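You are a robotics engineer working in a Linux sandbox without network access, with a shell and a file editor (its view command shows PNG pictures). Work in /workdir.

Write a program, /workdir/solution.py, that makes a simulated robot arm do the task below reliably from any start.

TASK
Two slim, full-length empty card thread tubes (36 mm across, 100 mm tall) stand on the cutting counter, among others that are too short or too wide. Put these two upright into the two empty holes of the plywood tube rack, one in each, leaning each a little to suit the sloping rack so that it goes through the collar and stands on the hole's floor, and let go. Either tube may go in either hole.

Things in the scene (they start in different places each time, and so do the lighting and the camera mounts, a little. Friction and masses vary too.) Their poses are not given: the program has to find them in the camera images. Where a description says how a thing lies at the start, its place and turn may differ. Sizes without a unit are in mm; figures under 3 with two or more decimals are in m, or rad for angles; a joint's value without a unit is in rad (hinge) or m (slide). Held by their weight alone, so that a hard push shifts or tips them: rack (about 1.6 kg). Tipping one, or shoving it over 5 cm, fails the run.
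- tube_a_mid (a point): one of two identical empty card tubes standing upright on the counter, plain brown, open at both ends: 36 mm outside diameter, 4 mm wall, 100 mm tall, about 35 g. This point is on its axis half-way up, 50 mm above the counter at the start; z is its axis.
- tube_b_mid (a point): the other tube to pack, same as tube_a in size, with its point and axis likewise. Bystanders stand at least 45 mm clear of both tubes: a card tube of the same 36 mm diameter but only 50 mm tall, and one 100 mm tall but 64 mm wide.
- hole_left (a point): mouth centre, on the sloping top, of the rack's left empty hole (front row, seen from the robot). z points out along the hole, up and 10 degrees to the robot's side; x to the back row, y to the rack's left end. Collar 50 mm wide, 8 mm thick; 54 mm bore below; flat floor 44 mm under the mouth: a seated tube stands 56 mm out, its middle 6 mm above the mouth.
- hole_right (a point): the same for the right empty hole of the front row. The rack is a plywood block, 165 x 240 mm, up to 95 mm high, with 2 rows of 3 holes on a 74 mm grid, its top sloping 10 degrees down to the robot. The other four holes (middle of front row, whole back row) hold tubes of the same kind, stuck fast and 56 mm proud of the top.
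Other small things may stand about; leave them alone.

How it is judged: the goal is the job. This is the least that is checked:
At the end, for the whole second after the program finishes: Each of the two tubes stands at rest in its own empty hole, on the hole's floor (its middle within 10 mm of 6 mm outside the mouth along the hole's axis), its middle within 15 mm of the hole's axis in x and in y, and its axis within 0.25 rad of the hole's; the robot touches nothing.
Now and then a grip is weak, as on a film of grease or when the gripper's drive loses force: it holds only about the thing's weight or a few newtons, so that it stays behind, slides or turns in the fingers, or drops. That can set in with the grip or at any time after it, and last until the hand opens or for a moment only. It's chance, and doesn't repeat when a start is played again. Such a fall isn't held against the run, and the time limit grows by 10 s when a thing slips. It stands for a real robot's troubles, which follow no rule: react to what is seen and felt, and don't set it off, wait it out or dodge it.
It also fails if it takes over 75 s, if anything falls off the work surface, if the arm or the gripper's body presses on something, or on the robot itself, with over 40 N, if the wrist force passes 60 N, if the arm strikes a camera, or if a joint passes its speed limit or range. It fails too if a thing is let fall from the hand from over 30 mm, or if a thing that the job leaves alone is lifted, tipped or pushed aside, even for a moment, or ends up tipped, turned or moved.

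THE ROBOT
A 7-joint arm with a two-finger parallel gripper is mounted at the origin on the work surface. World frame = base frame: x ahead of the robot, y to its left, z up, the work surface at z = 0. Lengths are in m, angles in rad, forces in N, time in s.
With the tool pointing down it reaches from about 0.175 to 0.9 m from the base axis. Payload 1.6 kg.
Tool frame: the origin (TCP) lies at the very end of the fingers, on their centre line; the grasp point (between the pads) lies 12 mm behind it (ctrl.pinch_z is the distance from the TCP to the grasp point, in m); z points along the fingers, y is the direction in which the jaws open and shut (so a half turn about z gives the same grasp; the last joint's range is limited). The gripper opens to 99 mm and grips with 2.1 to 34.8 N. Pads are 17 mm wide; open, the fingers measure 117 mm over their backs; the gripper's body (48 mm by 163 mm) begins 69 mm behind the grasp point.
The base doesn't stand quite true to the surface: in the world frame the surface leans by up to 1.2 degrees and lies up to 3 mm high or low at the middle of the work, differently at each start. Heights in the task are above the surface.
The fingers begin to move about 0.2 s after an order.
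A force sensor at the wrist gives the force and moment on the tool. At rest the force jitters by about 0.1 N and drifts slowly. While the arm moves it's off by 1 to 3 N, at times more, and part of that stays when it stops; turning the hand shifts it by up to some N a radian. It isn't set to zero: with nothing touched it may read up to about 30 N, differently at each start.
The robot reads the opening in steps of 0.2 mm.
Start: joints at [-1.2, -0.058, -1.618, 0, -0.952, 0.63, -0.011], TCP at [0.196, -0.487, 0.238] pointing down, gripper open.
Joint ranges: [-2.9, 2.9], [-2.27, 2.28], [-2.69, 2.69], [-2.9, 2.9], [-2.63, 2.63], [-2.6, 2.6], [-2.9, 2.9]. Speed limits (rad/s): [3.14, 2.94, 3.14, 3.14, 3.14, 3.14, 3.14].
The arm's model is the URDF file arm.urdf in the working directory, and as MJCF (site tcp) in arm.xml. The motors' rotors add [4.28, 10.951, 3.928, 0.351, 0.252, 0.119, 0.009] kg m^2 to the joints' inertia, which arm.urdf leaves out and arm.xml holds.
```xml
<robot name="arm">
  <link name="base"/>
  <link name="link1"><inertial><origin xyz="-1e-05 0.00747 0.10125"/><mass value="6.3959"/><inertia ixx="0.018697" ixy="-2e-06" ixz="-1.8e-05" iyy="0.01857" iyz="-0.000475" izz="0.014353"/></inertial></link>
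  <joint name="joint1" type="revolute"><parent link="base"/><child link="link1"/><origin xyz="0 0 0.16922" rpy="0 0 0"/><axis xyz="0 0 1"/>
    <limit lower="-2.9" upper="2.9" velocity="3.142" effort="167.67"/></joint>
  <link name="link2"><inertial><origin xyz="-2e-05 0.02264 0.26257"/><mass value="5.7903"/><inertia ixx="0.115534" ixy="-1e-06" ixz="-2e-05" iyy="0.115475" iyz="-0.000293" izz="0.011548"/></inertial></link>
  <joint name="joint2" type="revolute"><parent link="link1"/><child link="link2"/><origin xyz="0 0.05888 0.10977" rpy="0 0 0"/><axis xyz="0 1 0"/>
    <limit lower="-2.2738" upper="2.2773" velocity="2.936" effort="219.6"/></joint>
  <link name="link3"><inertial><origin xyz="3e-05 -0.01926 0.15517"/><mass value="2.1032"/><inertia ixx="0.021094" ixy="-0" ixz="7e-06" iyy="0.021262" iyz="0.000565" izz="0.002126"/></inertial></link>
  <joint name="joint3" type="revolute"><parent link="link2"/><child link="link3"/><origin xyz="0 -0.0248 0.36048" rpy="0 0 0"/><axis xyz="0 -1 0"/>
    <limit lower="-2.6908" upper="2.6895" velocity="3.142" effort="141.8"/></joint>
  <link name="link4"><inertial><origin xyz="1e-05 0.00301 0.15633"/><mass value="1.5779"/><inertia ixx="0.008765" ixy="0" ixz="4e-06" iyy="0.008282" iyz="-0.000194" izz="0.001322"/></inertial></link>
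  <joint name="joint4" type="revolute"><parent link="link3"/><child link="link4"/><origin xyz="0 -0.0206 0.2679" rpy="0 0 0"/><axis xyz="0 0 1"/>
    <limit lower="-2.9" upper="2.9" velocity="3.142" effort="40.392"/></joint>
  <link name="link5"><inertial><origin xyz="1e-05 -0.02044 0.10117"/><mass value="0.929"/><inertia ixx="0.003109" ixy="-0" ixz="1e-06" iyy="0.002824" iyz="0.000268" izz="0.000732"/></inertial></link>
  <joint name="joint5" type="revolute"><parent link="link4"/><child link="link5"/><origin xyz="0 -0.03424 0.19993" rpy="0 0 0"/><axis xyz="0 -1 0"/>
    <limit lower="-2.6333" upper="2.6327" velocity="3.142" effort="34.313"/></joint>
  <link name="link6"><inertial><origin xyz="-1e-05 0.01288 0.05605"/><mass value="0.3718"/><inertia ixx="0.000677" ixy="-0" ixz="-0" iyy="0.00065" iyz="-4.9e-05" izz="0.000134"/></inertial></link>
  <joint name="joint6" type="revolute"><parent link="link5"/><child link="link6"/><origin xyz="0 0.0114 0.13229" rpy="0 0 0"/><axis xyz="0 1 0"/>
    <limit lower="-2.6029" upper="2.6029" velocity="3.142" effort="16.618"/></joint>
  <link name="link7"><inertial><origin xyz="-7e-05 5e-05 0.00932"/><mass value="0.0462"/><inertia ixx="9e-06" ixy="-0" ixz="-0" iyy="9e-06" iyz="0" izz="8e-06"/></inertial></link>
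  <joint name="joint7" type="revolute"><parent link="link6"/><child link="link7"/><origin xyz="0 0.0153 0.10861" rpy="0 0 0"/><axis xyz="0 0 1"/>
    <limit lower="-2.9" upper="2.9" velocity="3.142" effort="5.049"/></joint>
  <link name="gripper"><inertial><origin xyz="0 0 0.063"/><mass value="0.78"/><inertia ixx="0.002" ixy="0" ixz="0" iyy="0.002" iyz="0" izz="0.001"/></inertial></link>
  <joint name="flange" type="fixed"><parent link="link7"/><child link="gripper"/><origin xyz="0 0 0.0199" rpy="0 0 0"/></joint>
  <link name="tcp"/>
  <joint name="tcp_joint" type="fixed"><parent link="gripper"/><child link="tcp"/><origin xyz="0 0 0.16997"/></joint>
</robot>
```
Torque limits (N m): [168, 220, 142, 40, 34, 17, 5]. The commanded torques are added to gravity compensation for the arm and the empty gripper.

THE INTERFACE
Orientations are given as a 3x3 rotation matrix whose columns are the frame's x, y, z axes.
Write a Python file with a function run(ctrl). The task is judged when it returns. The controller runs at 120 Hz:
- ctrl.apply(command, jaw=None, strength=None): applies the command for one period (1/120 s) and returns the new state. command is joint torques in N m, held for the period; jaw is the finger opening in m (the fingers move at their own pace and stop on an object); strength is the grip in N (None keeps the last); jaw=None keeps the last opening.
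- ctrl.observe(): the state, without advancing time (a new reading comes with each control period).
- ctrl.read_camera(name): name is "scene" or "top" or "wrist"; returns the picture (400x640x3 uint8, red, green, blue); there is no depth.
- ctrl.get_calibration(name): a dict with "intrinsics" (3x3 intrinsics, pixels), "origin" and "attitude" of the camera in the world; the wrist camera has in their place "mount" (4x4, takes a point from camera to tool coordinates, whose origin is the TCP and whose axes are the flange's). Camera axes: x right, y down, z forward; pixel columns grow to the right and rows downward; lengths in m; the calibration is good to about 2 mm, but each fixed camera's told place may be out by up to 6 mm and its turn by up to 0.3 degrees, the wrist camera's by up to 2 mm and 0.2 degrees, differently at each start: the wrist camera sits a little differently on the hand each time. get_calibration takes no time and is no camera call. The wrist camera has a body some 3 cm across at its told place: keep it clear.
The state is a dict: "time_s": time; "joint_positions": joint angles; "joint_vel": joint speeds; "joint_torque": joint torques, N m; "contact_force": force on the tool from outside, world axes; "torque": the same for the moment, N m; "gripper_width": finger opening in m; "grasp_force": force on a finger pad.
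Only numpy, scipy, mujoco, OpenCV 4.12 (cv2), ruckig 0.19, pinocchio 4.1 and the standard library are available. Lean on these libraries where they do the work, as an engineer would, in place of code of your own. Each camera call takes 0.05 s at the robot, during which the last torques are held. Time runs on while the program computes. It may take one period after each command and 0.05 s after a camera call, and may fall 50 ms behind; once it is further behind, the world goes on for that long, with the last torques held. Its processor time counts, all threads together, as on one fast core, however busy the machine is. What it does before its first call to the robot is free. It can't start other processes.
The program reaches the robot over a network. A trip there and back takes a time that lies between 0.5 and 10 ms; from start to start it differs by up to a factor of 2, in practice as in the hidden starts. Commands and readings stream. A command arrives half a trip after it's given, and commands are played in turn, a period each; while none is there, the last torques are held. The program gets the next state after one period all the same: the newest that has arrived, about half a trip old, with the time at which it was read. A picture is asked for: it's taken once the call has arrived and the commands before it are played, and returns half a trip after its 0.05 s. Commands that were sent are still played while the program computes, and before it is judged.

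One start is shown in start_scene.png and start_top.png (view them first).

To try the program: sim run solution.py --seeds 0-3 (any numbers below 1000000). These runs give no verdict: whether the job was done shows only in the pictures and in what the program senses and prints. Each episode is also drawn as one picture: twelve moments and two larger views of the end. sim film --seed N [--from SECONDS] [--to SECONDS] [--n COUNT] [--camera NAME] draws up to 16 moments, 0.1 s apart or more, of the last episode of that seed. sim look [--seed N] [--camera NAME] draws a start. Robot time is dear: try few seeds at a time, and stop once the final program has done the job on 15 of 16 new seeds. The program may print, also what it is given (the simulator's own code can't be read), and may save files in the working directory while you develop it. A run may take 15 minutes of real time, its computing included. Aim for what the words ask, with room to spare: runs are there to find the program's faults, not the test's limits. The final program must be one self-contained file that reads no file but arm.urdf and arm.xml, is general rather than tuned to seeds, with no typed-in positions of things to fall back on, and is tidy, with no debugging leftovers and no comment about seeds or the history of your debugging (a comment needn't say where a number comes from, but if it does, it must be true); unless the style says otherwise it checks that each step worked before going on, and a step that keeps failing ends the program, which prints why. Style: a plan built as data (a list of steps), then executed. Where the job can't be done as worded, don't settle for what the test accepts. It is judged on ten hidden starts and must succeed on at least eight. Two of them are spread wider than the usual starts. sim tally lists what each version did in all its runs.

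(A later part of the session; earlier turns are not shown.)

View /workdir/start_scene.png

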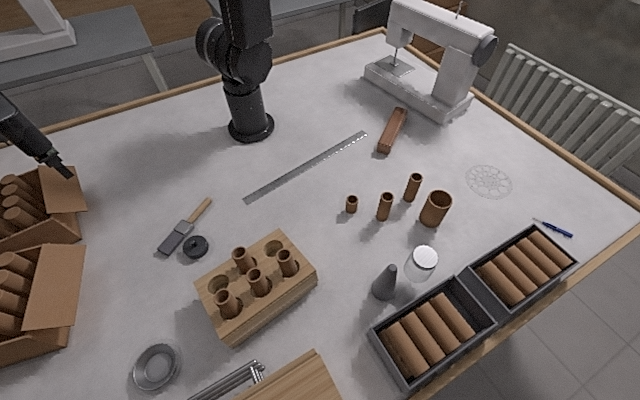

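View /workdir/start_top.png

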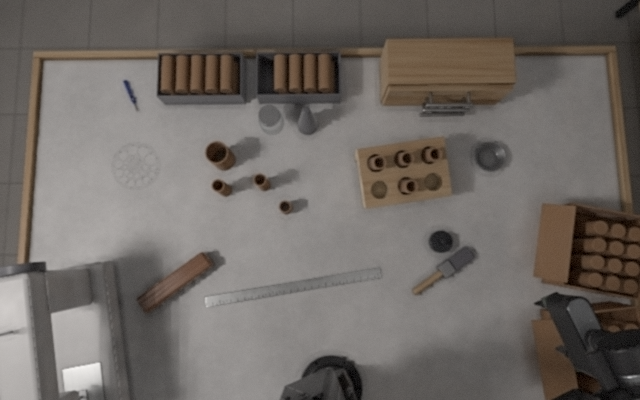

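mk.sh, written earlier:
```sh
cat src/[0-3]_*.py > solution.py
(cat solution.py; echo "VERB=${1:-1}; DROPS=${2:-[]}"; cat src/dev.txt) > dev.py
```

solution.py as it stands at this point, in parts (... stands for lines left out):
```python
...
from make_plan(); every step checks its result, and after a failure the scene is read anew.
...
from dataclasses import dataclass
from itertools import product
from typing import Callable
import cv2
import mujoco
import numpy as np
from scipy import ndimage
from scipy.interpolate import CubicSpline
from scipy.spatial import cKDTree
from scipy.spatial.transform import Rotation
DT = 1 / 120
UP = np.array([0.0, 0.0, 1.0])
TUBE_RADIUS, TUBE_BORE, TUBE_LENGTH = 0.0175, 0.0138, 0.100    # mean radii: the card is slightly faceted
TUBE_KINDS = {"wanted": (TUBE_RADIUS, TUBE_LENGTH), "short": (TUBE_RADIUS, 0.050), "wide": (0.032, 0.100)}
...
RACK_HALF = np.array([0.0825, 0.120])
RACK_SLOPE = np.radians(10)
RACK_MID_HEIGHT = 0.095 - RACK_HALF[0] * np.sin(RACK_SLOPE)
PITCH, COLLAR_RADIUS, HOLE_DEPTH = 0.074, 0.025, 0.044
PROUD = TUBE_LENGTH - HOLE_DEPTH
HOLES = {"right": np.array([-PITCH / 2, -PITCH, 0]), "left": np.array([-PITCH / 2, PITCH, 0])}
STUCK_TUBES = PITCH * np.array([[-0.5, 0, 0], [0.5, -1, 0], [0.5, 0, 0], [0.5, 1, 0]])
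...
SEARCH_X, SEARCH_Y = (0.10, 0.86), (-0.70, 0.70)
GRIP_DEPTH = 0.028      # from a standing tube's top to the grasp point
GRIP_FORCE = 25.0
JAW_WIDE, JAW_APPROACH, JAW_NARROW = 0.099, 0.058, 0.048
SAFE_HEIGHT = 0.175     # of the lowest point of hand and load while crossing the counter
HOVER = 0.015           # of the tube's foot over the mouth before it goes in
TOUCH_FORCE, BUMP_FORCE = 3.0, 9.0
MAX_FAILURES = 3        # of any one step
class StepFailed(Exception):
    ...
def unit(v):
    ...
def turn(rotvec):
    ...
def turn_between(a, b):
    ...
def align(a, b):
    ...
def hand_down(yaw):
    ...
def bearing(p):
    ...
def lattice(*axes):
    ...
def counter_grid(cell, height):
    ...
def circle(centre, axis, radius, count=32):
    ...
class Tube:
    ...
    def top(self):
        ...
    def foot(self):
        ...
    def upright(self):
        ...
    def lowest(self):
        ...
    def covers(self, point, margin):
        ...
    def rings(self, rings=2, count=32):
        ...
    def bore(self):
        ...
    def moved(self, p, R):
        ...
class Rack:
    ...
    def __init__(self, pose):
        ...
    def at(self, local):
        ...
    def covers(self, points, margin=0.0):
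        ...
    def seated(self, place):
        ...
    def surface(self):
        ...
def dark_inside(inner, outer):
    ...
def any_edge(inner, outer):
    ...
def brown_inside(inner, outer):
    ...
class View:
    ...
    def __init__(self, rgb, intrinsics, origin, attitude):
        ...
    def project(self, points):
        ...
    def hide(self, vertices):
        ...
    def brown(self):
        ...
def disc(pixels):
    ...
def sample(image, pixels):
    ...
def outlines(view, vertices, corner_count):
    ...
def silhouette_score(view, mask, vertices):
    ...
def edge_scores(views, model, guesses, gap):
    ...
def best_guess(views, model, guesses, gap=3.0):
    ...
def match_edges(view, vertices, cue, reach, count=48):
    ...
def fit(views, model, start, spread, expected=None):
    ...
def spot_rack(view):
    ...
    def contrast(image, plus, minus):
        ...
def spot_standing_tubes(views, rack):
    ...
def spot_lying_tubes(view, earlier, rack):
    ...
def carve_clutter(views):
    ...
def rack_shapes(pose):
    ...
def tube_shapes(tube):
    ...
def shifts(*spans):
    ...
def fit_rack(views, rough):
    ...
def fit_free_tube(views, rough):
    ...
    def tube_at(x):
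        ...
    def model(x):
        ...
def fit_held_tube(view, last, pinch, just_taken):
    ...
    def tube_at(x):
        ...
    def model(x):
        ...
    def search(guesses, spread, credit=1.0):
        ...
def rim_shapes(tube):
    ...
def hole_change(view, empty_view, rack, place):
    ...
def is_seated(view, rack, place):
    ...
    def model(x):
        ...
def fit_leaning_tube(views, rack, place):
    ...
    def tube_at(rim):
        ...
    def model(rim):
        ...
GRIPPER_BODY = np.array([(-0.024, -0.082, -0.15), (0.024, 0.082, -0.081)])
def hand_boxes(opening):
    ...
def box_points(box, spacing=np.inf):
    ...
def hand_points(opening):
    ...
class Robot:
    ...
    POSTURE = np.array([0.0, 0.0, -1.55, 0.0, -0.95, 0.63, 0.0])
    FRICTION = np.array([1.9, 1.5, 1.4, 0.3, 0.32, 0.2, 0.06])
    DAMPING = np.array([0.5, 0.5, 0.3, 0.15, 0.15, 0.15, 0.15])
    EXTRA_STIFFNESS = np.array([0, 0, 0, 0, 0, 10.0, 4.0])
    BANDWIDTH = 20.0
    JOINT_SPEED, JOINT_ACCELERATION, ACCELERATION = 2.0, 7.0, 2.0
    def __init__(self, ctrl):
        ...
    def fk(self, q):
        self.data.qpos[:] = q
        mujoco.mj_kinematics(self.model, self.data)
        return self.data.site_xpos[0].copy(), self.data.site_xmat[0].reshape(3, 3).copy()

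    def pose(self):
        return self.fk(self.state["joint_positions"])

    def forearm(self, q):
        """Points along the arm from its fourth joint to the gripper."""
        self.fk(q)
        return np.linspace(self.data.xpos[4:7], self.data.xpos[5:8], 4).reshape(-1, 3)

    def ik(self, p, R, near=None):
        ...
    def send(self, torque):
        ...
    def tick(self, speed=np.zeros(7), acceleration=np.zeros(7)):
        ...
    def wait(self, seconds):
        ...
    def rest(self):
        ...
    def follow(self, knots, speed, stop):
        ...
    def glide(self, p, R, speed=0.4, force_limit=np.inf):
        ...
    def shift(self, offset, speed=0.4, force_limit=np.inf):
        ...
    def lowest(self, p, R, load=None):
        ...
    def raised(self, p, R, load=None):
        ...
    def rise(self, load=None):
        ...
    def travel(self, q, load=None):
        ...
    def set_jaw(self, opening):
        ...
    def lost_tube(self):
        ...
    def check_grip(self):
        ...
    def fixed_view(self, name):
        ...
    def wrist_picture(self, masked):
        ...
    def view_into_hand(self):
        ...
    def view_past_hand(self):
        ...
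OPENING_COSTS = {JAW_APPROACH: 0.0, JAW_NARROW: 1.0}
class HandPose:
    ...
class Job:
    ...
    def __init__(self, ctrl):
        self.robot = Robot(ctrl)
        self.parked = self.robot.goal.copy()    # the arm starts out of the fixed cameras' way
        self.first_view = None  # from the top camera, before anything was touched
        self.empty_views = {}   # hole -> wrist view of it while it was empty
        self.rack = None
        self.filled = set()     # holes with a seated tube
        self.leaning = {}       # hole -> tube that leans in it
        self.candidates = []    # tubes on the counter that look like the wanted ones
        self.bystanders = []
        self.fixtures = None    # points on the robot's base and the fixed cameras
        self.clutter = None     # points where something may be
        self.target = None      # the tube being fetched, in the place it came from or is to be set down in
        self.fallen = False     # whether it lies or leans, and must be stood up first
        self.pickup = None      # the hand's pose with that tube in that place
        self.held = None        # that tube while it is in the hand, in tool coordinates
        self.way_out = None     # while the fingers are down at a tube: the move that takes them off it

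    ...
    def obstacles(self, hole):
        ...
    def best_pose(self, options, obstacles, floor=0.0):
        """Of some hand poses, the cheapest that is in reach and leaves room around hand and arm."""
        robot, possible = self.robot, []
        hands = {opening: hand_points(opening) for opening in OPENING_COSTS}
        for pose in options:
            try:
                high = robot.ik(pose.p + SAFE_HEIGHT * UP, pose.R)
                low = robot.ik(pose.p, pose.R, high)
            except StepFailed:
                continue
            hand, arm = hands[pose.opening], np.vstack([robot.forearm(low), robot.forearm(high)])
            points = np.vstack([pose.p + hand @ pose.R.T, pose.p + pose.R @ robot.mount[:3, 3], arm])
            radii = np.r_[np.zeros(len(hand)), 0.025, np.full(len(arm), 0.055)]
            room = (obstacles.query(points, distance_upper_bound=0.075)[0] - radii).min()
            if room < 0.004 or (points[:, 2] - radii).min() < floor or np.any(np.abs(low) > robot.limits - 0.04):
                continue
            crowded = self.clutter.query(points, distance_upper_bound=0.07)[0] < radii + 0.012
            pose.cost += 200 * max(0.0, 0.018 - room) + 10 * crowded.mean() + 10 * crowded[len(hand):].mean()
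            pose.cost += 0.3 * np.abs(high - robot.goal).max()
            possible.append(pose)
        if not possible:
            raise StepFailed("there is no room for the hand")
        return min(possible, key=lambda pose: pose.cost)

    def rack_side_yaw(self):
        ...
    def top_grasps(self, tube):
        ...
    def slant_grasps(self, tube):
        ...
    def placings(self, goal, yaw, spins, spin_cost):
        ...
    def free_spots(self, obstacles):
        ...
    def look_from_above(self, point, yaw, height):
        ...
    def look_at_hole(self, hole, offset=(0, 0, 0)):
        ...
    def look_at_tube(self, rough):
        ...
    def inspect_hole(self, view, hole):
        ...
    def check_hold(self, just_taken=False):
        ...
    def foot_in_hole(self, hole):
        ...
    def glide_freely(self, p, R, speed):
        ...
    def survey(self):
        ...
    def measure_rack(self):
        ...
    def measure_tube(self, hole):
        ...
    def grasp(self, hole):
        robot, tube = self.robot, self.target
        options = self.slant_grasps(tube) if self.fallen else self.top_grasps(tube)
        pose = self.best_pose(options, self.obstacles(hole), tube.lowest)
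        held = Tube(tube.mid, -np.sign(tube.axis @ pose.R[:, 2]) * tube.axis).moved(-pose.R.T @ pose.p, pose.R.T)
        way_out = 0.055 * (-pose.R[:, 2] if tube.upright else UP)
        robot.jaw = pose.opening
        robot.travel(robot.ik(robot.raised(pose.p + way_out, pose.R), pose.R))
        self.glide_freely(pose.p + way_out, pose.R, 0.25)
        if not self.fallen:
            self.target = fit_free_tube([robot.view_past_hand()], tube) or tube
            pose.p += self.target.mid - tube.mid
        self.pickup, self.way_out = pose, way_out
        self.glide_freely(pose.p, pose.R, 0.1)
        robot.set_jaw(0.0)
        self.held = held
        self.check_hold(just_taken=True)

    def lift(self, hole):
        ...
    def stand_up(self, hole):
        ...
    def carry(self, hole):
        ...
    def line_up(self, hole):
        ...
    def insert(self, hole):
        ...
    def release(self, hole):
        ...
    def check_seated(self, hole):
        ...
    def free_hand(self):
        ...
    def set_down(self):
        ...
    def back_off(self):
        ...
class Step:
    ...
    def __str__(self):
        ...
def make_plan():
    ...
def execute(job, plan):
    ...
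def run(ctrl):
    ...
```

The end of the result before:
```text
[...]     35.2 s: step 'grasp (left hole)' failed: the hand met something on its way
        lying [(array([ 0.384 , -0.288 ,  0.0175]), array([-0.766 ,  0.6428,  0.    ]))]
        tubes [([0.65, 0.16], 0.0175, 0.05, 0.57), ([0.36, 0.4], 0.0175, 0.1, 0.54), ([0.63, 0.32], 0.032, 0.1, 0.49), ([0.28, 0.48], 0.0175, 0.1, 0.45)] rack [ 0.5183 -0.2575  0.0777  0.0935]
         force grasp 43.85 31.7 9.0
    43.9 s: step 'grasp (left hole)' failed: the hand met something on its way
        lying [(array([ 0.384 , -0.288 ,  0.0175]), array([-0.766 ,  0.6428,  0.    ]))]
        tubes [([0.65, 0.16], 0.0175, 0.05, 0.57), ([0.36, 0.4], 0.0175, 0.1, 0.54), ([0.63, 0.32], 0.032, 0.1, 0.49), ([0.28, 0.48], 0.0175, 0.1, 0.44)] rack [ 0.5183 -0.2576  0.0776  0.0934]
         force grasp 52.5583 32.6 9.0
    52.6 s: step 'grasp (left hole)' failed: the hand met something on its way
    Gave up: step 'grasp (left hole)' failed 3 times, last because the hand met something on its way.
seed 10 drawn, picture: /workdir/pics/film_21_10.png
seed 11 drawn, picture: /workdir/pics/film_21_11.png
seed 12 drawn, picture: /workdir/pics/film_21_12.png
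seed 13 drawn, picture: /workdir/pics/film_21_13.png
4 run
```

```bash
cd /workdir; sim film --seed 13 --from 33.5 --to 35.3 --n 4 --camera wrist; sim film --seed 11 --from 35 --to 56 --n 16
```

View /workdir/pics/film_21_13.png

```text
picture: /workdir/pics/part_0_13.png
picture: /workdir/pics/part_1_11.png
```

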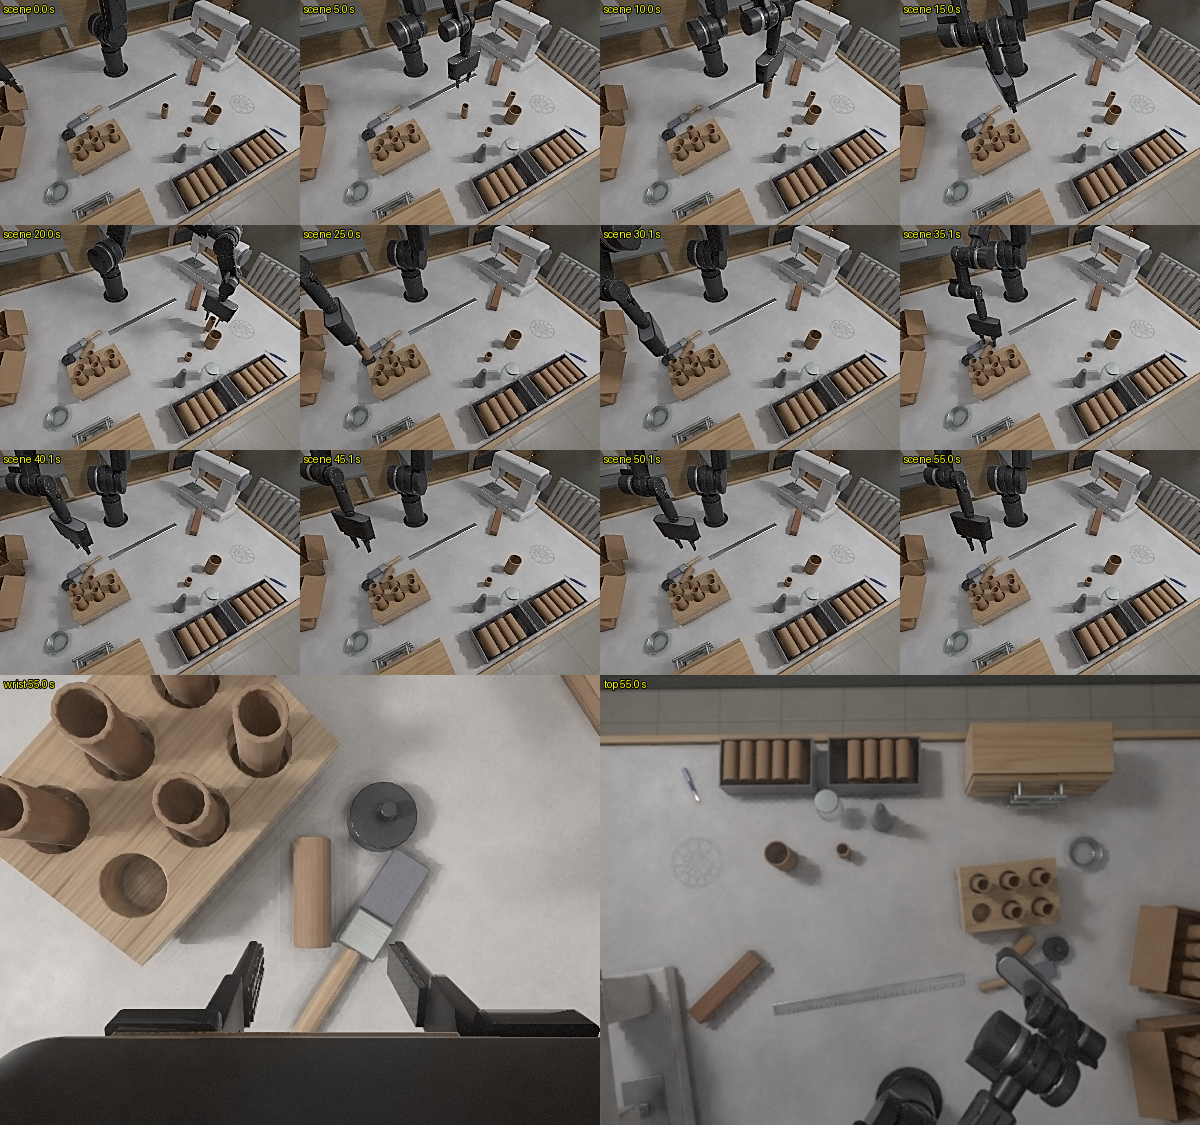

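```bash
cd /workdir; python3 - <<'E'
def rep(s,a,b):
    assert a in s,a; return s.replace(a,b)
s=open('src/3_job.py').read()
s=rep(s,'''            pose.cost += 200 * max(0.0, 0.018 - room) + 10 * crowded.mean() + 10 * crowded[len(hand):].mean()
            pose.cost += 0.3 * np.abs(high - robot.goal).max()
''','''            fingertips = np.flatnonzero(hand[:, 2] > -0.015)
            pose.cost += 10 * crowded.mean() + 10 * crowded[len(hand):].mean() + 3 * crowded[fingertips].mean()
            pose.cost += 200 * max(0.0, 0.018 - room) + 0.3 * np.abs(high - robot.goal).max()
''')
s=rep(s,'''        self.glide_freely(pose.p, pose.R, 0.1)
''','''        if robot.glide(pose.p, pose.R, 0.05 if self.fallen else 0.1, BUMP_FORCE):
            self.fixtures = np.vstack([self.fixtures, robot.fingertips()])
            raise StepFailed("a finger met something beside the tube")
''')
s=rep(s,"# points on the robot's base and the fixed cameras","# points on the robot's base, the fixed cameras and whatever a finger has met")
open('src/3_job.py','w').write(s)
s=open('src/2_arm.py').read()
s=rep(s,"    def forearm(",'''    def fingertips(self):
        p, R = self.pose()
        return p + np.outer([-1, 1], R[:, 1]) * (self.state["gripper_width"] / 2 + 0.005)

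    def forearm(''')
open('src/2_arm.py','w').write(s)
E
sh mk.sh 0 "[('carry',1,1.1)]"; sim run dev.py --seeds 13; cat solution.py; awk 'length>120' solution.py; python3 -m pyflakes solution.py
```

View /workdir/pics/part_1_11.png

```text
seed 13: ran (57.38 s, 5.0 s of it while the program computed)
  peaks (forces smoothed over 0.04 s; joint_speed as a share of its limit): {'wrist_N': 13.23, 'joint_speed': 0.64}
  printed:
    key 413876
        tubes [([0.5, 0.11], 0.0175, 0.1, 0.98), ([0.54, 0.38], 0.0175, 0.1, 0.88), ([0.65, 0.16], 0.0175, 0.05, 0.56), ([0.36, 0.4], 0.0175, 0.1, 0.54)] rack [ 0.524  -0.252   0.0807  0.0698]
    INJECT ('carry', 1, 1.1) 10.8
    11.3 s: step 'carry (right hole)' failed: the fingers hold no tube (opening 42 mm)
        lying [(array([ 0.384 , -0.288 ,  0.0175]), array([-0.766 ,  0.6428,  0.    ]))]
        tubes [([0.54, 0.38], 0.0175, 0.1, 0.87), ([0.65, 0.16], 0.0175, 0.05, 0.57), ([0.36, 0.4], 0.0175, 0.1, 0.54), ([0.63, 0.32], 0.032, 0.1, 0.49)] rack [ 0.5183 -0.2575  0.0777  0.094 ]
         foot [ 0.0003 -0.0003 -0.0434]
         force grasp 36.2667 17.0 9.0
    36.3 s: step 'grasp (left hole)' failed: a finger met something beside the tube
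        lying [(array([ 0.384 , -0.288 ,  0.0175]), array([-0.766 ,  0.6428,  0.    ]))]
        tubes [([0.65, 0.16], 0.0175, 0.05, 0.57), ([0.36, 0.4], 0.0175, 0.1, 0.54), ([0.63, 0.32], 0.032, 0.1, 0.49), ([0.28, 0.48], 0.0175, 0.1, 0.44)] rack [ 0.5183 -0.2575  0.0776  0.0934]
         force grasp 45.6167 15.5 9.0
    45.6 s: step 'grasp (left hole)' failed: a finger met something beside the tube
        lying [(array([ 0.384 , -0.288 ,  0.0175]), array([-0.766 ,  0.6428,  0.    ]))]
        tubes [([0.65, 0.16], 0.0175, 0.05, 0.55), ([0.36, 0.4], 0.0175, 0.1, 0.54), ([0.63, 0.32], 0.032, 0.1, 0.49), ([0.28, 0.48], 0.0175, 0.1, 0.45)] rack [ 0.5183 -0.2575  0.0775  0.0936]
         force grasp 54.925 17.8 9.0
    54.9 s: step 'grasp (left hole)' failed: a finger met something beside the tube
    Gave up: step 'grasp (left hole)' failed 3 times, last because a finger met something beside the tube.
seed 13 drawn, picture: /workdir/pics/film_22_13.png
1 run
"""Stand the two slim, full-length card tubes in the two empty holes of the sloping rack.

The fixed cameras tell roughly where things are, and the wrist camera measures them by
fitting their known outlines to the edges in its pictures. The job is the list of steps
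from make_plan(); every step checks its result, and after a failure the scene is read anew.
Units are m, rad, N and s.
"""
from dataclasses import dataclass
from itertools import product
from typing import Callable

import cv2
import mujoco
import numpy as np
from scipy import ndimage
from scipy.interpolate import CubicSpline
from scipy.spatial import cKDTree
from scipy.spatial.transform import Rotation

DT = 1 / 120
UP = np.array([0.0, 0.0, 1.0])

TUBE_RADIUS, TUBE_BORE, TUBE_LENGTH = 0.0175, 0.0138, 0.100    # mean radii: the card is slightly faceted
TUBE_KINDS = {"wanted": (TUBE_RADIUS, TUBE_LENGTH), "short": (TUBE_RADIUS, 0.050), "wide": (0.032, 0.100)}

# The rack's frame lies in the middle of its top: x to the back row, y to the left, z out of the holes.
RACK_HALF = np.array([0.0825, 0.120])
RACK_SLOPE = np.radians(10)
RACK_MID_HEIGHT = 0.095 - RACK_HALF[0] * np.sin(RACK_SLOPE)
PITCH, COLLAR_RADIUS, HOLE_DEPTH = 0.074, 0.025, 0.044
PROUD = TUBE_LENGTH - HOLE_DEPTH
HOLES = {"right": np.array([-PITCH / 2, -PITCH, 0]), "left": np.array([-PITCH / 2, PITCH, 0])}
STUCK_TUBES = PITCH * np.array([[-0.5, 0, 0], [0.5, -1, 0], [0.5, 0, 0], [0.5, 1, 0]])

# The part of the counter that is searched: what lies ahead of the arm and within its reach.
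SEARCH_X, SEARCH_Y = (0.10, 0.86), (-0.70, 0.70)

GRIP_DEPTH = 0.028      # from a standing tube's top to the grasp point
GRIP_FORCE = 25.0
JAW_WIDE, JAW_APPROACH, JAW_NARROW = 0.099, 0.058, 0.048
SAFE_HEIGHT = 0.175     # of the lowest point of hand and load while crossing the counter
HOVER = 0.015           # of the tube's foot over the mouth before it goes in
TOUCH_FORCE, BUMP_FORCE = 3.0, 9.0
MAX_FAILURES = 3        # of any one step


class StepFailed(Exception):
    """A step did not have the effect it should; the message says why."""


# ---------------------------------------------------------------- geometry

def unit(v):
    return v / (np.linalg.norm(v, axis=-1, keepdims=True) + 1e-12)


def turn(rotvec):
    return cv2.Rodrigues(np.asarray(rotvec, float))[0]


def turn_between(a, b):
    """Rotation vector, in world axes, that takes attitude a to attitude b."""
    return Rotation.from_matrix(b @ a.T).as_rotvec()


def align(a, b):
    """The smallest rotation that takes direction a to direction b."""
    return np.eye(3) - np.outer(a + b, a + b) / (1 + a @ b + 1e-12) + 2 * np.outer(b, a)


def hand_down(yaw):
    """Tool pointing down; at yaw 0 the wrist camera is on the side away from the robot."""
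    return turn(yaw * UP) @ np.diag([-1.0, 1.0, -1.0])


def bearing(p):
    return np.arctan2(p[1], p[0])


def lattice(*axes):
    return np.stack(np.meshgrid(*axes, indexing="ij"), axis=-1)


def counter_grid(cell, height):
    return lattice(np.arange(*SEARCH_X, cell), np.arange(*SEARCH_Y, cell), [height])[:, :, 0]


def circle(centre, axis, radius, count=32):
    angles = np.arange(count) * 2 * np.pi / count
    return centre + radius * np.c_[np.cos(angles), np.sin(angles)] @ align(UP, np.copysign(1, axis[2]) * axis)[:, :2].T


@dataclass
class Tube:
    """A tube by its middle and its axis, which points to the end that is to be on top."""
    mid: np.ndarray
    axis: np.ndarray
    radius: float = TUBE_RADIUS
    length: float = TUBE_LENGTH

    @property
    def top(self):
        return self.mid + self.axis * self.length / 2

    @property
    def foot(self):
        return self.mid - self.axis * self.length / 2

    @property
    def upright(self):
        return self.axis[2] > 0.3

    @property
    def lowest(self):
        return self.rings()[:, 2].min()

    def covers(self, point, margin):
        along = (point - self.mid) @ self.axis
        across = np.linalg.norm(point - self.mid - along * self.axis)
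        return abs(along) < self.length / 2 + margin and across < self.radius + margin

    def rings(self, rings=2, count=32):
        ring = circle(0.0, self.axis, self.radius, count)
        return (np.linspace(self.foot, self.top, rings)[:, None] + ring).reshape(-1, 3)

    def bore(self):
        return circle(self.top, self.axis, TUBE_BORE)

    def moved(self, p, R):
        return Tube(p + R @ self.mid, R @ self.axis, self.radius, self.length)


class Rack:
    """The rack at a pose (x, y, z, yaw, lean about x, lean about y)."""

    def __init__(self, pose):
        self.pose = np.asarray(pose, float)
        self.centre, self.yaw = self.pose[:3], self.pose[3]
        self.R = turn([*self.pose[4:], 0]) @ turn(self.yaw * UP) @ turn([0, -RACK_SLOPE, 0])
        self.axis = self.R[:, 2]

    def at(self, local):
        return self.centre + local @ self.R.T

    def covers(self, points, margin=0.0):
        local = (points - self.centre) @ turn(self.yaw * UP)
        return np.all(np.abs(local[..., :2]) < RACK_HALF + margin, axis=-1)

    def seated(self, place):
        return Tube(self.at(place + UP * (PROUD - TUBE_LENGTH / 2)), self.axis)

    def surface(self):
        """Points all over the block and the tubes that are stuck in it."""
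        top = self.at(lattice(*(np.linspace(-h, h, 40) for h in RACK_HALF), [0]).reshape(-1, 3))
        layers = [top * [1, 1, share] for share in np.linspace(0, 1, 14)]
        return np.vstack(layers + [self.seated(place).rings(12, 12) for place in STUCK_TUBES])


# ---------------------------------------------------------------- vision
# A shape is a pair (vertices, cue): its outline in a picture is the convex hull of the
# vertices, and the cue tells what kind of edge to expect there.

def dark_inside(inner, outer):
    return outer[..., 0] - inner[..., 0]


def any_edge(inner, outer):
    return np.abs(dark_inside(inner, outer))


def brown_inside(inner, outer):
    return 2.5 * (inner[..., 1] - outer[..., 1]) + 0.5 * any_edge(inner, outer)


class View:
    """One picture, as log brightness and brownness, with the pose of its camera."""

    def __init__(self, rgb, intrinsics, origin, attitude):
        self.K, self.origin, self.attitude = intrinsics, origin, attitude
        red, green, blue = cv2.split(cv2.GaussianBlur(rgb.astype(np.float32), (0, 0), 0.8))
        warmth = (red - blue) / (red + blue + 16)
        counter_warmth = np.clip(np.percentile(warmth[::4, ::4], 35), -0.05, 0.06)
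        self.channels = cv2.merge([np.log((red + green + blue) / 3 + 10), warmth - np.float32(counter_warmth)])

    def project(self, points):
        local = (points - self.origin) @ self.attitude
        return local[..., :2] / np.maximum(local[..., 2:], 0.01) * np.diag(self.K)[:2] + self.K[:2, 2]

    def hide(self, vertices):
        """Blank out the part of the picture that a convex body covers."""
        hull = cv2.convexHull(self.project(vertices).round().astype(np.int32))
        cv2.fillConvexPoly(self.channels, hull, (np.nan, np.nan))

    def brown(self):
        """1 on card and wood, 0 on the counter. Judged by the colour nearby, which haze on a lens can pale."""
        warmth = cv2.morphologyEx(self.channels[..., 1], cv2.MORPH_CLOSE, disc(5))
        return np.clip((warmth / np.clip(cv2.dilate(warmth, disc(11)), 0.07, 0.22) - 0.35) / 0.3, 0, 1)


def disc(pixels):
    return cv2.getStructuringElement(cv2.MORPH_ELLIPSE, (pixels, pixels))


def sample(image, pixels):
    """Interpolate an image at an array of pixels; NaN outside it."""
    flat = pixels.reshape(-1, 2).astype(np.float32)
    rows = np.resize(flat, (len(flat) // 1024 + 1, 1024, 2))
    values = cv2.remap(image, rows, None, cv2.INTER_LINEAR, borderValue=(np.nan,) * 4)
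    return values.reshape(-1, *image.shape[2:])[:len(flat)].reshape(pixels.shape[:-1] + image.shape[2:])


def outlines(view, vertices, corner_count):
    """Points on the outlines of a batch of shapes, their outward normals, and the lengths they stand for."""
    pixels = view.project(vertices).astype(np.float32)
    directions = circle(0.0, UP, 1.0, corner_count)[:, :2].astype(np.float32)
    corners = np.take_along_axis(pixels, (directions @ pixels.transpose(0, 2, 1)).argmax(2)[..., None], axis=1)
    sides = np.roll(corners, -1, axis=1) - corners
    points = np.stack([corners + share * sides for share in (1 / 6, 1 / 2, 5 / 6)])
    return points, unit(sides[..., ::-1] * np.float32([1, -1])), np.linalg.norm(sides, axis=-1)


def silhouette_score(view, mask, vertices):
    """For a batch of shapes, by how much a mask is higher just inside their outlines than just outside."""
    points, normals, lengths = outlines(view, vertices, 16)
    contrast = np.nan_to_num(sample(mask, points - 2 * normals) - sample(mask, points + 2 * normals))
    return (contrast.mean(0) * lengths).sum(-1) / (lengths.sum(-1) + 1e-9)


def edge_scores(views, model, guesses, gap):
    """For each parameter set of a model, how clearly edges run along its visible outlines (0 to 1)."""
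    scores = []
    for view, shapes in product(views, zip(*map(model, guesses))):
        points, normals, lengths = outlines(view, np.array([vertices for vertices, _ in shapes]), 24)
        across, along = (shapes[0][1](sample(view.channels, points - step), sample(view.channels, points + step))
                         for step in (gap * normals, gap * normals[..., ::-1] * [1, -1]))
        clarity = np.tanh(np.maximum(across - 2 * np.abs(along), 0) / 0.15)
        seen = (np.isfinite(clarity).mean(0) * lengths).sum(-1)
        scores.append((np.nan_to_num(clarity).mean(0) * lengths).sum(-1) / np.maximum(seen, 0.6 * lengths.sum(-1)))
    return np.mean(scores, axis=0)


def best_guess(views, model, guesses, gap=3.0):
    return guesses[edge_scores(views, model, guesses, gap).argmax()]


def match_edges(view, vertices, cue, reach, count=48):
    """Search across a shape's outline for its edge.

    Returns, for each point with an edge, its weights over the vertices, the outline's
    normal and the edge's pixel; and then the number of points that could be seen at all.
    """
    pixels = view.project(vertices)
    hull = cv2.convexHull(pixels.astype(np.float32), returnPoints=False)[:, 0]
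    following = np.roll(hull, -1)
    sides = pixels[following] - pixels[hull]
    run_length = np.r_[0, np.cumsum(np.linalg.norm(sides, axis=1))]
    along = np.interp((np.arange(count) + 0.5) / count * run_length[-1], run_length, np.arange(len(run_length)))
    side, share = along.astype(int), along[:, None] % 1
    identity = np.eye(len(vertices))
    mix = (1 - share) * identity[hull[side]] + share * identity[following[side]]
    points, normals = mix @ pixels, unit(sides[side, ::-1] * [1, -1])

    offsets = np.arange(-reach - 1, reach + 1.1, 0.25)
    profile = sample(view.channels, points[:, None] + offsets[:, None] * normals[:, None])
    strength, offsets = cue(profile[:, :-8], profile[:, 8:]), offsets[4:-4]
    seen = np.isfinite(strength).all(1)
    strength = np.nan_to_num(strength) * (1 - 0.3 * (offsets / reach) ** 2)
    shift = offsets[strength.argmax(1)]
    found = seen & (strength.max(1) > 0.04) & (np.abs(shift) < reach)
    return mix[found], normals[found], (points + shift[:, None] * normals)[found], seen.sum()


def fit(views, model, start, spread, expected=None):
    """Fit model(parameters) -> shapes to the edges in the views.

    The parameters are drawn towards the expected ones, by which they may differ by about
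    spread. Returns them and, per shape, the share of its visible outline that lies on an edge.
    """
    x, spread = np.array(start, float), np.asarray(spread, float)
    expected = x.copy() if expected is None else np.asarray(expected, float)
    for reach in (5, 5, 4, 4, 3, 3, 3):
        shapes = model(x)
        nudged = [model(x + 1e-3 * step) for step in np.diag(spread)]
        rows, errors = [np.eye(len(x))], [(expected - x) / spread]
        hits, seen = np.zeros(len(shapes)), np.zeros(len(shapes))
        for view, (i, (vertices, cue)) in product(views, enumerate(shapes)):
            mix, normals, edges, visible = match_edges(view, vertices, cue, reach)
            variants = view.project(np.array([vertices] + [other[i][0] for other in nudged]))
            misses = ((edges - mix @ variants) * normals).sum(-1)
            weight = 0.7 / np.sqrt(1 + (misses[0] / (reach / 3)) ** 2)
            rows.append(((misses[0] - misses[1:]) * weight / 1e-3).T)
            errors.append(misses[0] * weight)
            hits[i] += np.sum(np.abs(misses[0]) < 1.5)
            seen[i] += visible
        x += spread * np.linalg.lstsq(np.vstack(rows), np.concatenate(errors), rcond=None)[0]
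    return x, hits / np.maximum(seen, 12)


def spot_rack(view):
    """Find the rack from above: a brown rectangle with six dark spots."""
    cell = 0.004
    grid = counter_grid(cell, RACK_MID_HEIGHT)
    pixels = view.project(grid)
    brown = np.nan_to_num(sample(view.brown(), pixels))
    light = sample(view.channels, pixels)[..., 0]
    light = np.nan_to_num(light, nan=np.nanmedian(light))
< truncated lines 330-817 >
...n(possible, key=lambda pose: pose.cost)

    def rack_side_yaw(self):
        """The hand's yaw at the rack: jaws up and down the slope, so that the pads carry the tube's lean."""
        return self.rack.yaw - np.pi / 2

    def top_grasps(self, tube):
        """Hand poses that take a standing tube from above."""
        return [HandPose(tube.top - GRIP_DEPTH * UP - R @ self.robot.pinch, R, opening, cost)
                for R in map(hand_down, np.radians(np.arange(0, 360, 15))) for opening, cost in OPENING_COSTS.items()]

    def slant_grasps(self, tube):
        """Hand poses that take a fallen tube; the more nearly along it, the easier it is to stand up."""
        if tube.upright:
            ends, depths, slants = [tube.axis], (0.024, 0.012), (0, -20, 20, -40, 40)
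            jaw_directions = circle(0.0, tube.axis, 1.0, 16)
        else:
            ends, depths, slants = [tube.axis, -tube.axis], (0.012, 0.028, 0.05), (-45, 45, -60, 60, -75, 75)
            jaw_directions = [np.cross(UP, end) for end in ends]
        poses = []
        for axis, depth, jaws, slant in product(ends, depths, jaw_directions, np.radians(slants)):
            R = np.c_[np.cross(axis, jaws), jaws, -axis] @ turn([0, slant, 0])
            p = tube.mid + (TUBE_LENGTH / 2 - depth) * axis - R @ (self.robot.pinch + 0.004 * UP)
            camera_over_foot = (p + R @ self.robot.mount[:3, 3] - tube.mid) @ axis + TUBE_LENGTH / 2
            if R[2, 2] < -0.6 and camera_over_foot > 0.05:
                cost = 4 * abs(slant) + 30 * abs(depth - GRIP_DEPTH)
                poses += [HandPose(p, R, opening, cost + extra) for opening, extra in OPENING_COSTS.items()]
        return poses

    def placings(self, goal, yaw, spins, spin_cost):
        """Hand poses that put the held tube in the goal's place, spun about it from a usual yaw."""
        usual = align(UP, goal.axis) @ hand_down(yaw)
        usual = align(usual @ self.held.axis, goal.axis) @ usual
        turned = [(turn(spin * goal.axis) @ usual, spin_cost * abs(spin)) for spin in np.radians(spins)]
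        return [HandPose(goal.mid - R @ self.held.mid, R, JAW_NARROW, cost) for R, cost in turned]

    def free_spots(self, obstacles):
        """A few places on the counter, in easy reach, with the most room around them."""
        places = counter_grid(0.04, 0.0).reshape(-1, 3)
        places = places[(np.abs(np.linalg.norm(places, axis=1) - 0.47) < 0.13) & (np.abs(bearing(places.T)) < 0.6)]
        room = np.minimum(obstacles.query(places)[0], self.clutter.query(places)[0])
        spots = []
        while room.max() > 0.04 and len(spots) < 8:
            spots.append(places[room.argmax()])
            room[np.linalg.norm(places - spots[-1], axis=1) < 0.09] = 0
        return spots

    # -- looking and feeling

    def look_from_above(self, point, yaw, height):
        """A wrist picture with the camera over a point and the TCP at the given height."""
        robot, R = self.robot, hand_down(yaw)
        robot.travel(robot.ik(np.r_[(point - R @ robot.mount[:3, 3])[:2], height], R))
        return robot.view_past_hand()

    def look_at_hole(self, hole, offset=(0, 0, 0)):
        self.robot.rise()
        self.robot.jaw = JAW_WIDE
        return self.look_from_above(self.rack.at(HOLES[hole] * [1, 0.7, 0] + offset), self.rack_side_yaw(), 0.22)

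    def look_at_tube(self, rough):
        """Measure a tube on the counter from two sides; None if it is not one of the wanted."""
        self.robot.jaw, yaw = JAW_APPROACH, bearing(rough.mid)
        views = [self.look_from_above(rough.mid + side * hand_down(yaw)[:, 1], yaw, SAFE_HEIGHT)
                 for side in (-0.045, 0.045)]
        return fit_free_tube(views, Tube(rough.mid, rough.axis))

    def inspect_hole(self, view, hole):
        """Note whether a hole is empty, is filled, or has a tube leaning in it."""
        place = HOLES[hole]
        self.filled.discard(hole)
        self.leaning.pop(hole, None)
        if hole_change(view, self.empty_views.setdefault(hole, view), self.rack, place) < 0.12:
            return
        if is_seated(view, self.rack, place):
            self.filled.add(hole)
            return
        tube = fit_leaning_tube([view, self.look_at_hole(hole, (-0.04, -0.03, 0))], self.rack, place)
        if not tube:
            raise StepFailed(f"the {hole} hole is blocked, and no tube can be made out there")
        self.leaning[hole] = tube

    def check_hold(self, just_taken=False):
        """Measure the tube in the hand anew. Returns how far its foot has moved there."""
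        view, before = self.robot.view_into_hand(), self.held
        self.robot.check_grip()
        self.held = fit_held_tube(view, before, self.robot.pinch, just_taken)
        return np.linalg.norm(self.held.foot - before.foot)

    def foot_in_hole(self, hole):
        """The held tube's foot from the hole's mouth, in the rack's axes."""
        return (self.held.moved(*self.robot.pose()).foot - self.rack.at(HOLES[hole])) @ self.rack.R

    def glide_freely(self, p, R, speed):
        if self.robot.glide(p, R, speed, BUMP_FORCE):
            raise StepFailed("the hand met something on its way")

    # -- the steps

    def survey(self):
        robot = self.robot
        if self.first_view:
            robot.travel(self.parked)
        robot.rest()
        top, scene = robot.fixed_view("top"), robot.fixed_view("scene")
        self.rack = self.rack or spot_rack(top)
        if not self.first_view:
            clutter = carve_clutter([top, scene])
            self.first_view, self.clutter = top, cKDTree(clutter[~self.rack.covers(clutter, 0.02)])
            posts = [Tube(0.2 * UP, UP, 0.11, 0.4)] + [Tube(view.origin, UP, 0.08, 0.16) for view in (top, scene)]
            self.fixtures = np.vstack([post.rings(20) for post in posts])
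        lying = spot_lying_tubes(top, self.first_view, self.rack)
        rated, self.bystanders = [(tube, 0.7) for tube in lying], []
        for tube, likeness in spot_standing_tubes([top, scene], self.rack):
            if likeness < 0.7 and any(other.covers(tube.foot, 0.012) for other in lying):
                continue
            if likeness > 0.5:
                rated.append((Tube(tube.foot + UP * TUBE_LENGTH / 2, UP, tube.radius), likeness))
            else:
                self.bystanders.append(tube)
        self.candidates = [tube for tube, _ in sorted(rated, key=lambda found: -found[1])]

    def measure_rack(self):
        views = [self.look_at_hole(hole) for hole in HOLES]
        self.rack = fit_rack(views, self.rack)
        for view, hole in zip(views, HOLES):
            self.inspect_hole(view, hole)

    def measure_tube(self, hole):
        self.target = self.leaning.get(hole)
        while self.candidates and not self.target:
            seen = self.candidates.pop(0)
            self.target = self.look_at_tube(seen)
            if not self.target:
                self.bystanders.append(seen)
        if not self.target:
            raise StepFailed("no slim, full-length tube is to be seen on the counter")
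        self.fallen = hole in self.leaning or not self.target.upright
        for others in (self.candidates, self.bystanders):
            others[:] = [tube for tube in others if not self.target.covers(tube.mid, 0.012)]

    def grasp(self, hole):
        robot, tube = self.robot, self.target
        options = self.slant_grasps(tube) if self.fallen else self.top_grasps(tube)
        pose = self.best_pose(options, self.obstacles(hole), tube.lowest)
        held = Tube(tube.mid, -np.sign(tube.axis @ pose.R[:, 2]) * tube.axis).moved(-pose.R.T @ pose.p, pose.R.T)
        way_out = 0.055 * (-pose.R[:, 2] if tube.upright else UP)
        robot.jaw = pose.opening
        robot.travel(robot.ik(robot.raised(pose.p + way_out, pose.R), pose.R))
        self.glide_freely(pose.p + way_out, pose.R, 0.25)
        if not self.fallen:
            self.target = fit_free_tube([robot.view_past_hand()], tube) or tube
            pose.p += self.target.mid - tube.mid
        self.pickup, self.way_out = pose, way_out
        if robot.glide(pose.p, pose.R, 0.05 if self.fallen else 0.1, BUMP_FORCE):
            self.fixtures = np.vstack([self.fixtures, robot.fingertips()])
            raise StepFailed("a finger met something beside the tube")
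        robot.set_jaw(0.0)
        self.held = held
        self.check_hold(just_taken=True)

    def lift(self, hole):
        robot = self.robot
        clear = (HOLE_DEPTH + HOVER) * self.target.axis if self.leaning.pop(hole, None) else HOVER * UP
        p, R = self.pickup.p + clear, self.pickup.R
        for stage, speed in ((p, 0.08), (robot.raised(p, R, self.held), 0.35)):
            self.glide_freely(stage, R, speed)
            if self.check_hold() > (0.025 if self.fallen else 0.006):
                raise StepFailed("the tube slides in the fingers")
        self.way_out = None

    def stand_up(self, hole):
        """Stand the held tube on a free spot, from where it can be taken in the usual way."""
        obstacles = self.obstacles(hole)
        counter = self.rack.centre[2] - RACK_MID_HEIGHT
        goals = [Tube(spot + (counter + TUBE_LENGTH / 2) * UP, UP) for spot in self.free_spots(obstacles)]
        options = [pose for goal in goals for pose in self.placings(goal, 0.0, range(0, 360, 20), 0.0)]
        self.pickup = self.best_pose(options, obstacles, counter + 0.02)
        self.target = self.held.moved(self.pickup.p, self.pickup.R)
        self.free_hand()
        self.target, self.fallen = self.look_at_tube(self.target), False
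        if not self.target:
            raise StepFailed("the tube does not stand where it was put")

    def carry(self, hole):
        robot = self.robot
        options = self.placings(self.rack.seated(HOLES[hole]), self.rack_side_yaw(), range(-40, 181, 20), 3.0)
        pose = self.best_pose(options, self.obstacles(hole))
        p, R = pose.p + (HOLE_DEPTH + HOVER) * self.rack.axis, pose.R
        robot.travel(robot.ik(robot.raised(p, R, self.held), R), self.held)
        self.check_hold()

    def line_up(self, hole):
        """Bring the tube onto the hole's axis, its foot a little above the mouth."""
        for _ in range(MAX_FAILURES):
            R = self.robot.fk(self.robot.goal)[1]
            R = align(R @ self.held.axis, self.rack.axis) @ R
            self.glide_freely(self.rack.at(HOLES[hole] + HOVER * UP) - R @ self.held.foot, R, 0.2)
            self.check_hold()
            if np.linalg.norm(self.foot_in_hole(hole)[:2]) < 0.003:
                return
        raise StepFailed("the tube does not stay lined up with the hole")

    def insert(self, hole):
        """Go down the hole, the last part slowly, until its floor is felt."""
        robot, axis = self.robot, self.rack.axis
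        if not robot.shift(-(self.foot_in_hole(hole)[2] + HOLE_DEPTH - 0.006) * axis, 0.07, 2 * TOUCH_FORCE):
            robot.shift(-0.014 * axis, 0.015, TOUCH_FORCE)
        self.check_hold()
        short = self.foot_in_hole(hole)[2] + HOLE_DEPTH
        if short > 0.012:
            robot.shift((HOLE_DEPTH + HOVER - short) * axis, 0.1)
            raise StepFailed(f"the tube stopped {short * 1000:.0f} mm above the hole's floor")

    def release(self, hole):
        self.held, self.way_out = None, 0.075 * self.rack.axis
        self.robot.set_jaw(JAW_NARROW)
        if self.robot.state["gripper_width"] < JAW_NARROW - 0.004:
            raise StepFailed(f"the fingers do not let go at the {hole} hole")
        self.back_off()

    def check_seated(self, hole):
        self.inspect_hole(self.look_at_hole(hole), hole)
        if hole not in self.filled:
            raise StepFailed("the tube does not stand straight in the hole")

    def free_hand(self):
        """Set a tube that is still held down in the target's place, and move clear with open fingers."""
        if self.held and not self.robot.lost_tube():
            self.set_down()
        self.held = None
        self.robot.set_jaw(max(self.robot.jaw, JAW_NARROW))
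        self.back_off()

    def set_down(self):
        robot, tube, p, R = self.robot, self.target, self.pickup.p, self.pickup.R
        if self.way_out is None:
            robot.travel(robot.ik(robot.raised(p, R, self.held), R), self.held)
            self.check_hold()
            self.way_out = 0.055 * UP
        if tube.upright:
            R = align(R @ self.held.axis, tube.axis) @ R
            p = tube.mid - R @ self.held.mid
        else:
            p = p + UP * max(0.0, tube.lowest - self.held.moved(p, R).lowest)
        if not robot.glide(p + 0.01 * UP, R, 0.25, BUMP_FORCE):
            robot.shift(-0.018 * UP, 0.025, TOUCH_FORCE)

    def back_off(self):
        if self.way_out is not None:
            self.robot.shift(self.way_out, 0.25)
        self.way_out = None
        self.robot.rise()


# ---------------------------------------------------------------- the plan

@dataclass(frozen=True)
class Step:
    action: Callable
    hole: str = ""              # the hole that the step works for; it is left out once that hole is filled
    if_fallen: bool = False     # only for a tube that has slipped from the hand and now lies or leans

    def __str__(self):
        return self.action.__name__.replace("_", " ") + (f" ({self.hole} hole)" if self.hole else "")


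def make_plan():
    plan = [Step(Job.survey), Step(Job.measure_rack)]
    for hole in HOLES:
        plan += [Step(Job.measure_tube, hole),
                 Step(Job.grasp, hole, if_fallen=True),
                 Step(Job.lift, hole, if_fallen=True),
                 Step(Job.stand_up, hole, if_fallen=True),
                 Step(Job.grasp, hole),
                 Step(Job.lift, hole),
                 Step(Job.carry, hole),
                 Step(Job.line_up, hole),
                 Step(Job.insert, hole),
                 Step(Job.release, hole),
                 Step(Job.check_seated, hole)]
    return plan


def execute(job, plan):
    """Work through the plan. After a failed step, free the hand and take the plan from the top."""
    pending, failures, verdict = list(plan), [], None
    while pending:
        step = pending.pop(0)
        if step.hole in job.filled or (step.if_fallen and not job.fallen):
            continue
        try:
            step.action(job, *([step.hole] if step.hole else []))
        except StepFailed as reason:
            print(f"{job.robot.state['time_s']:.1f} s: step '{step}' failed: {reason}")
            if verdict:
                break
            failures.append(step)
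            if failures.count(step) >= MAX_FAILURES:
                verdict = f"Gave up: step '{step}' failed {MAX_FAILURES} times, last because {reason}."
            pending = [Step(Job.free_hand)] + ([] if verdict else plan)
    print(verdict or "Done: both tubes were seen standing in their holes.")


def run(ctrl):
    cv2.setNumThreads(1)
    job = Job(ctrl)
    execute(job, make_plan())
    job.robot.rest()
```

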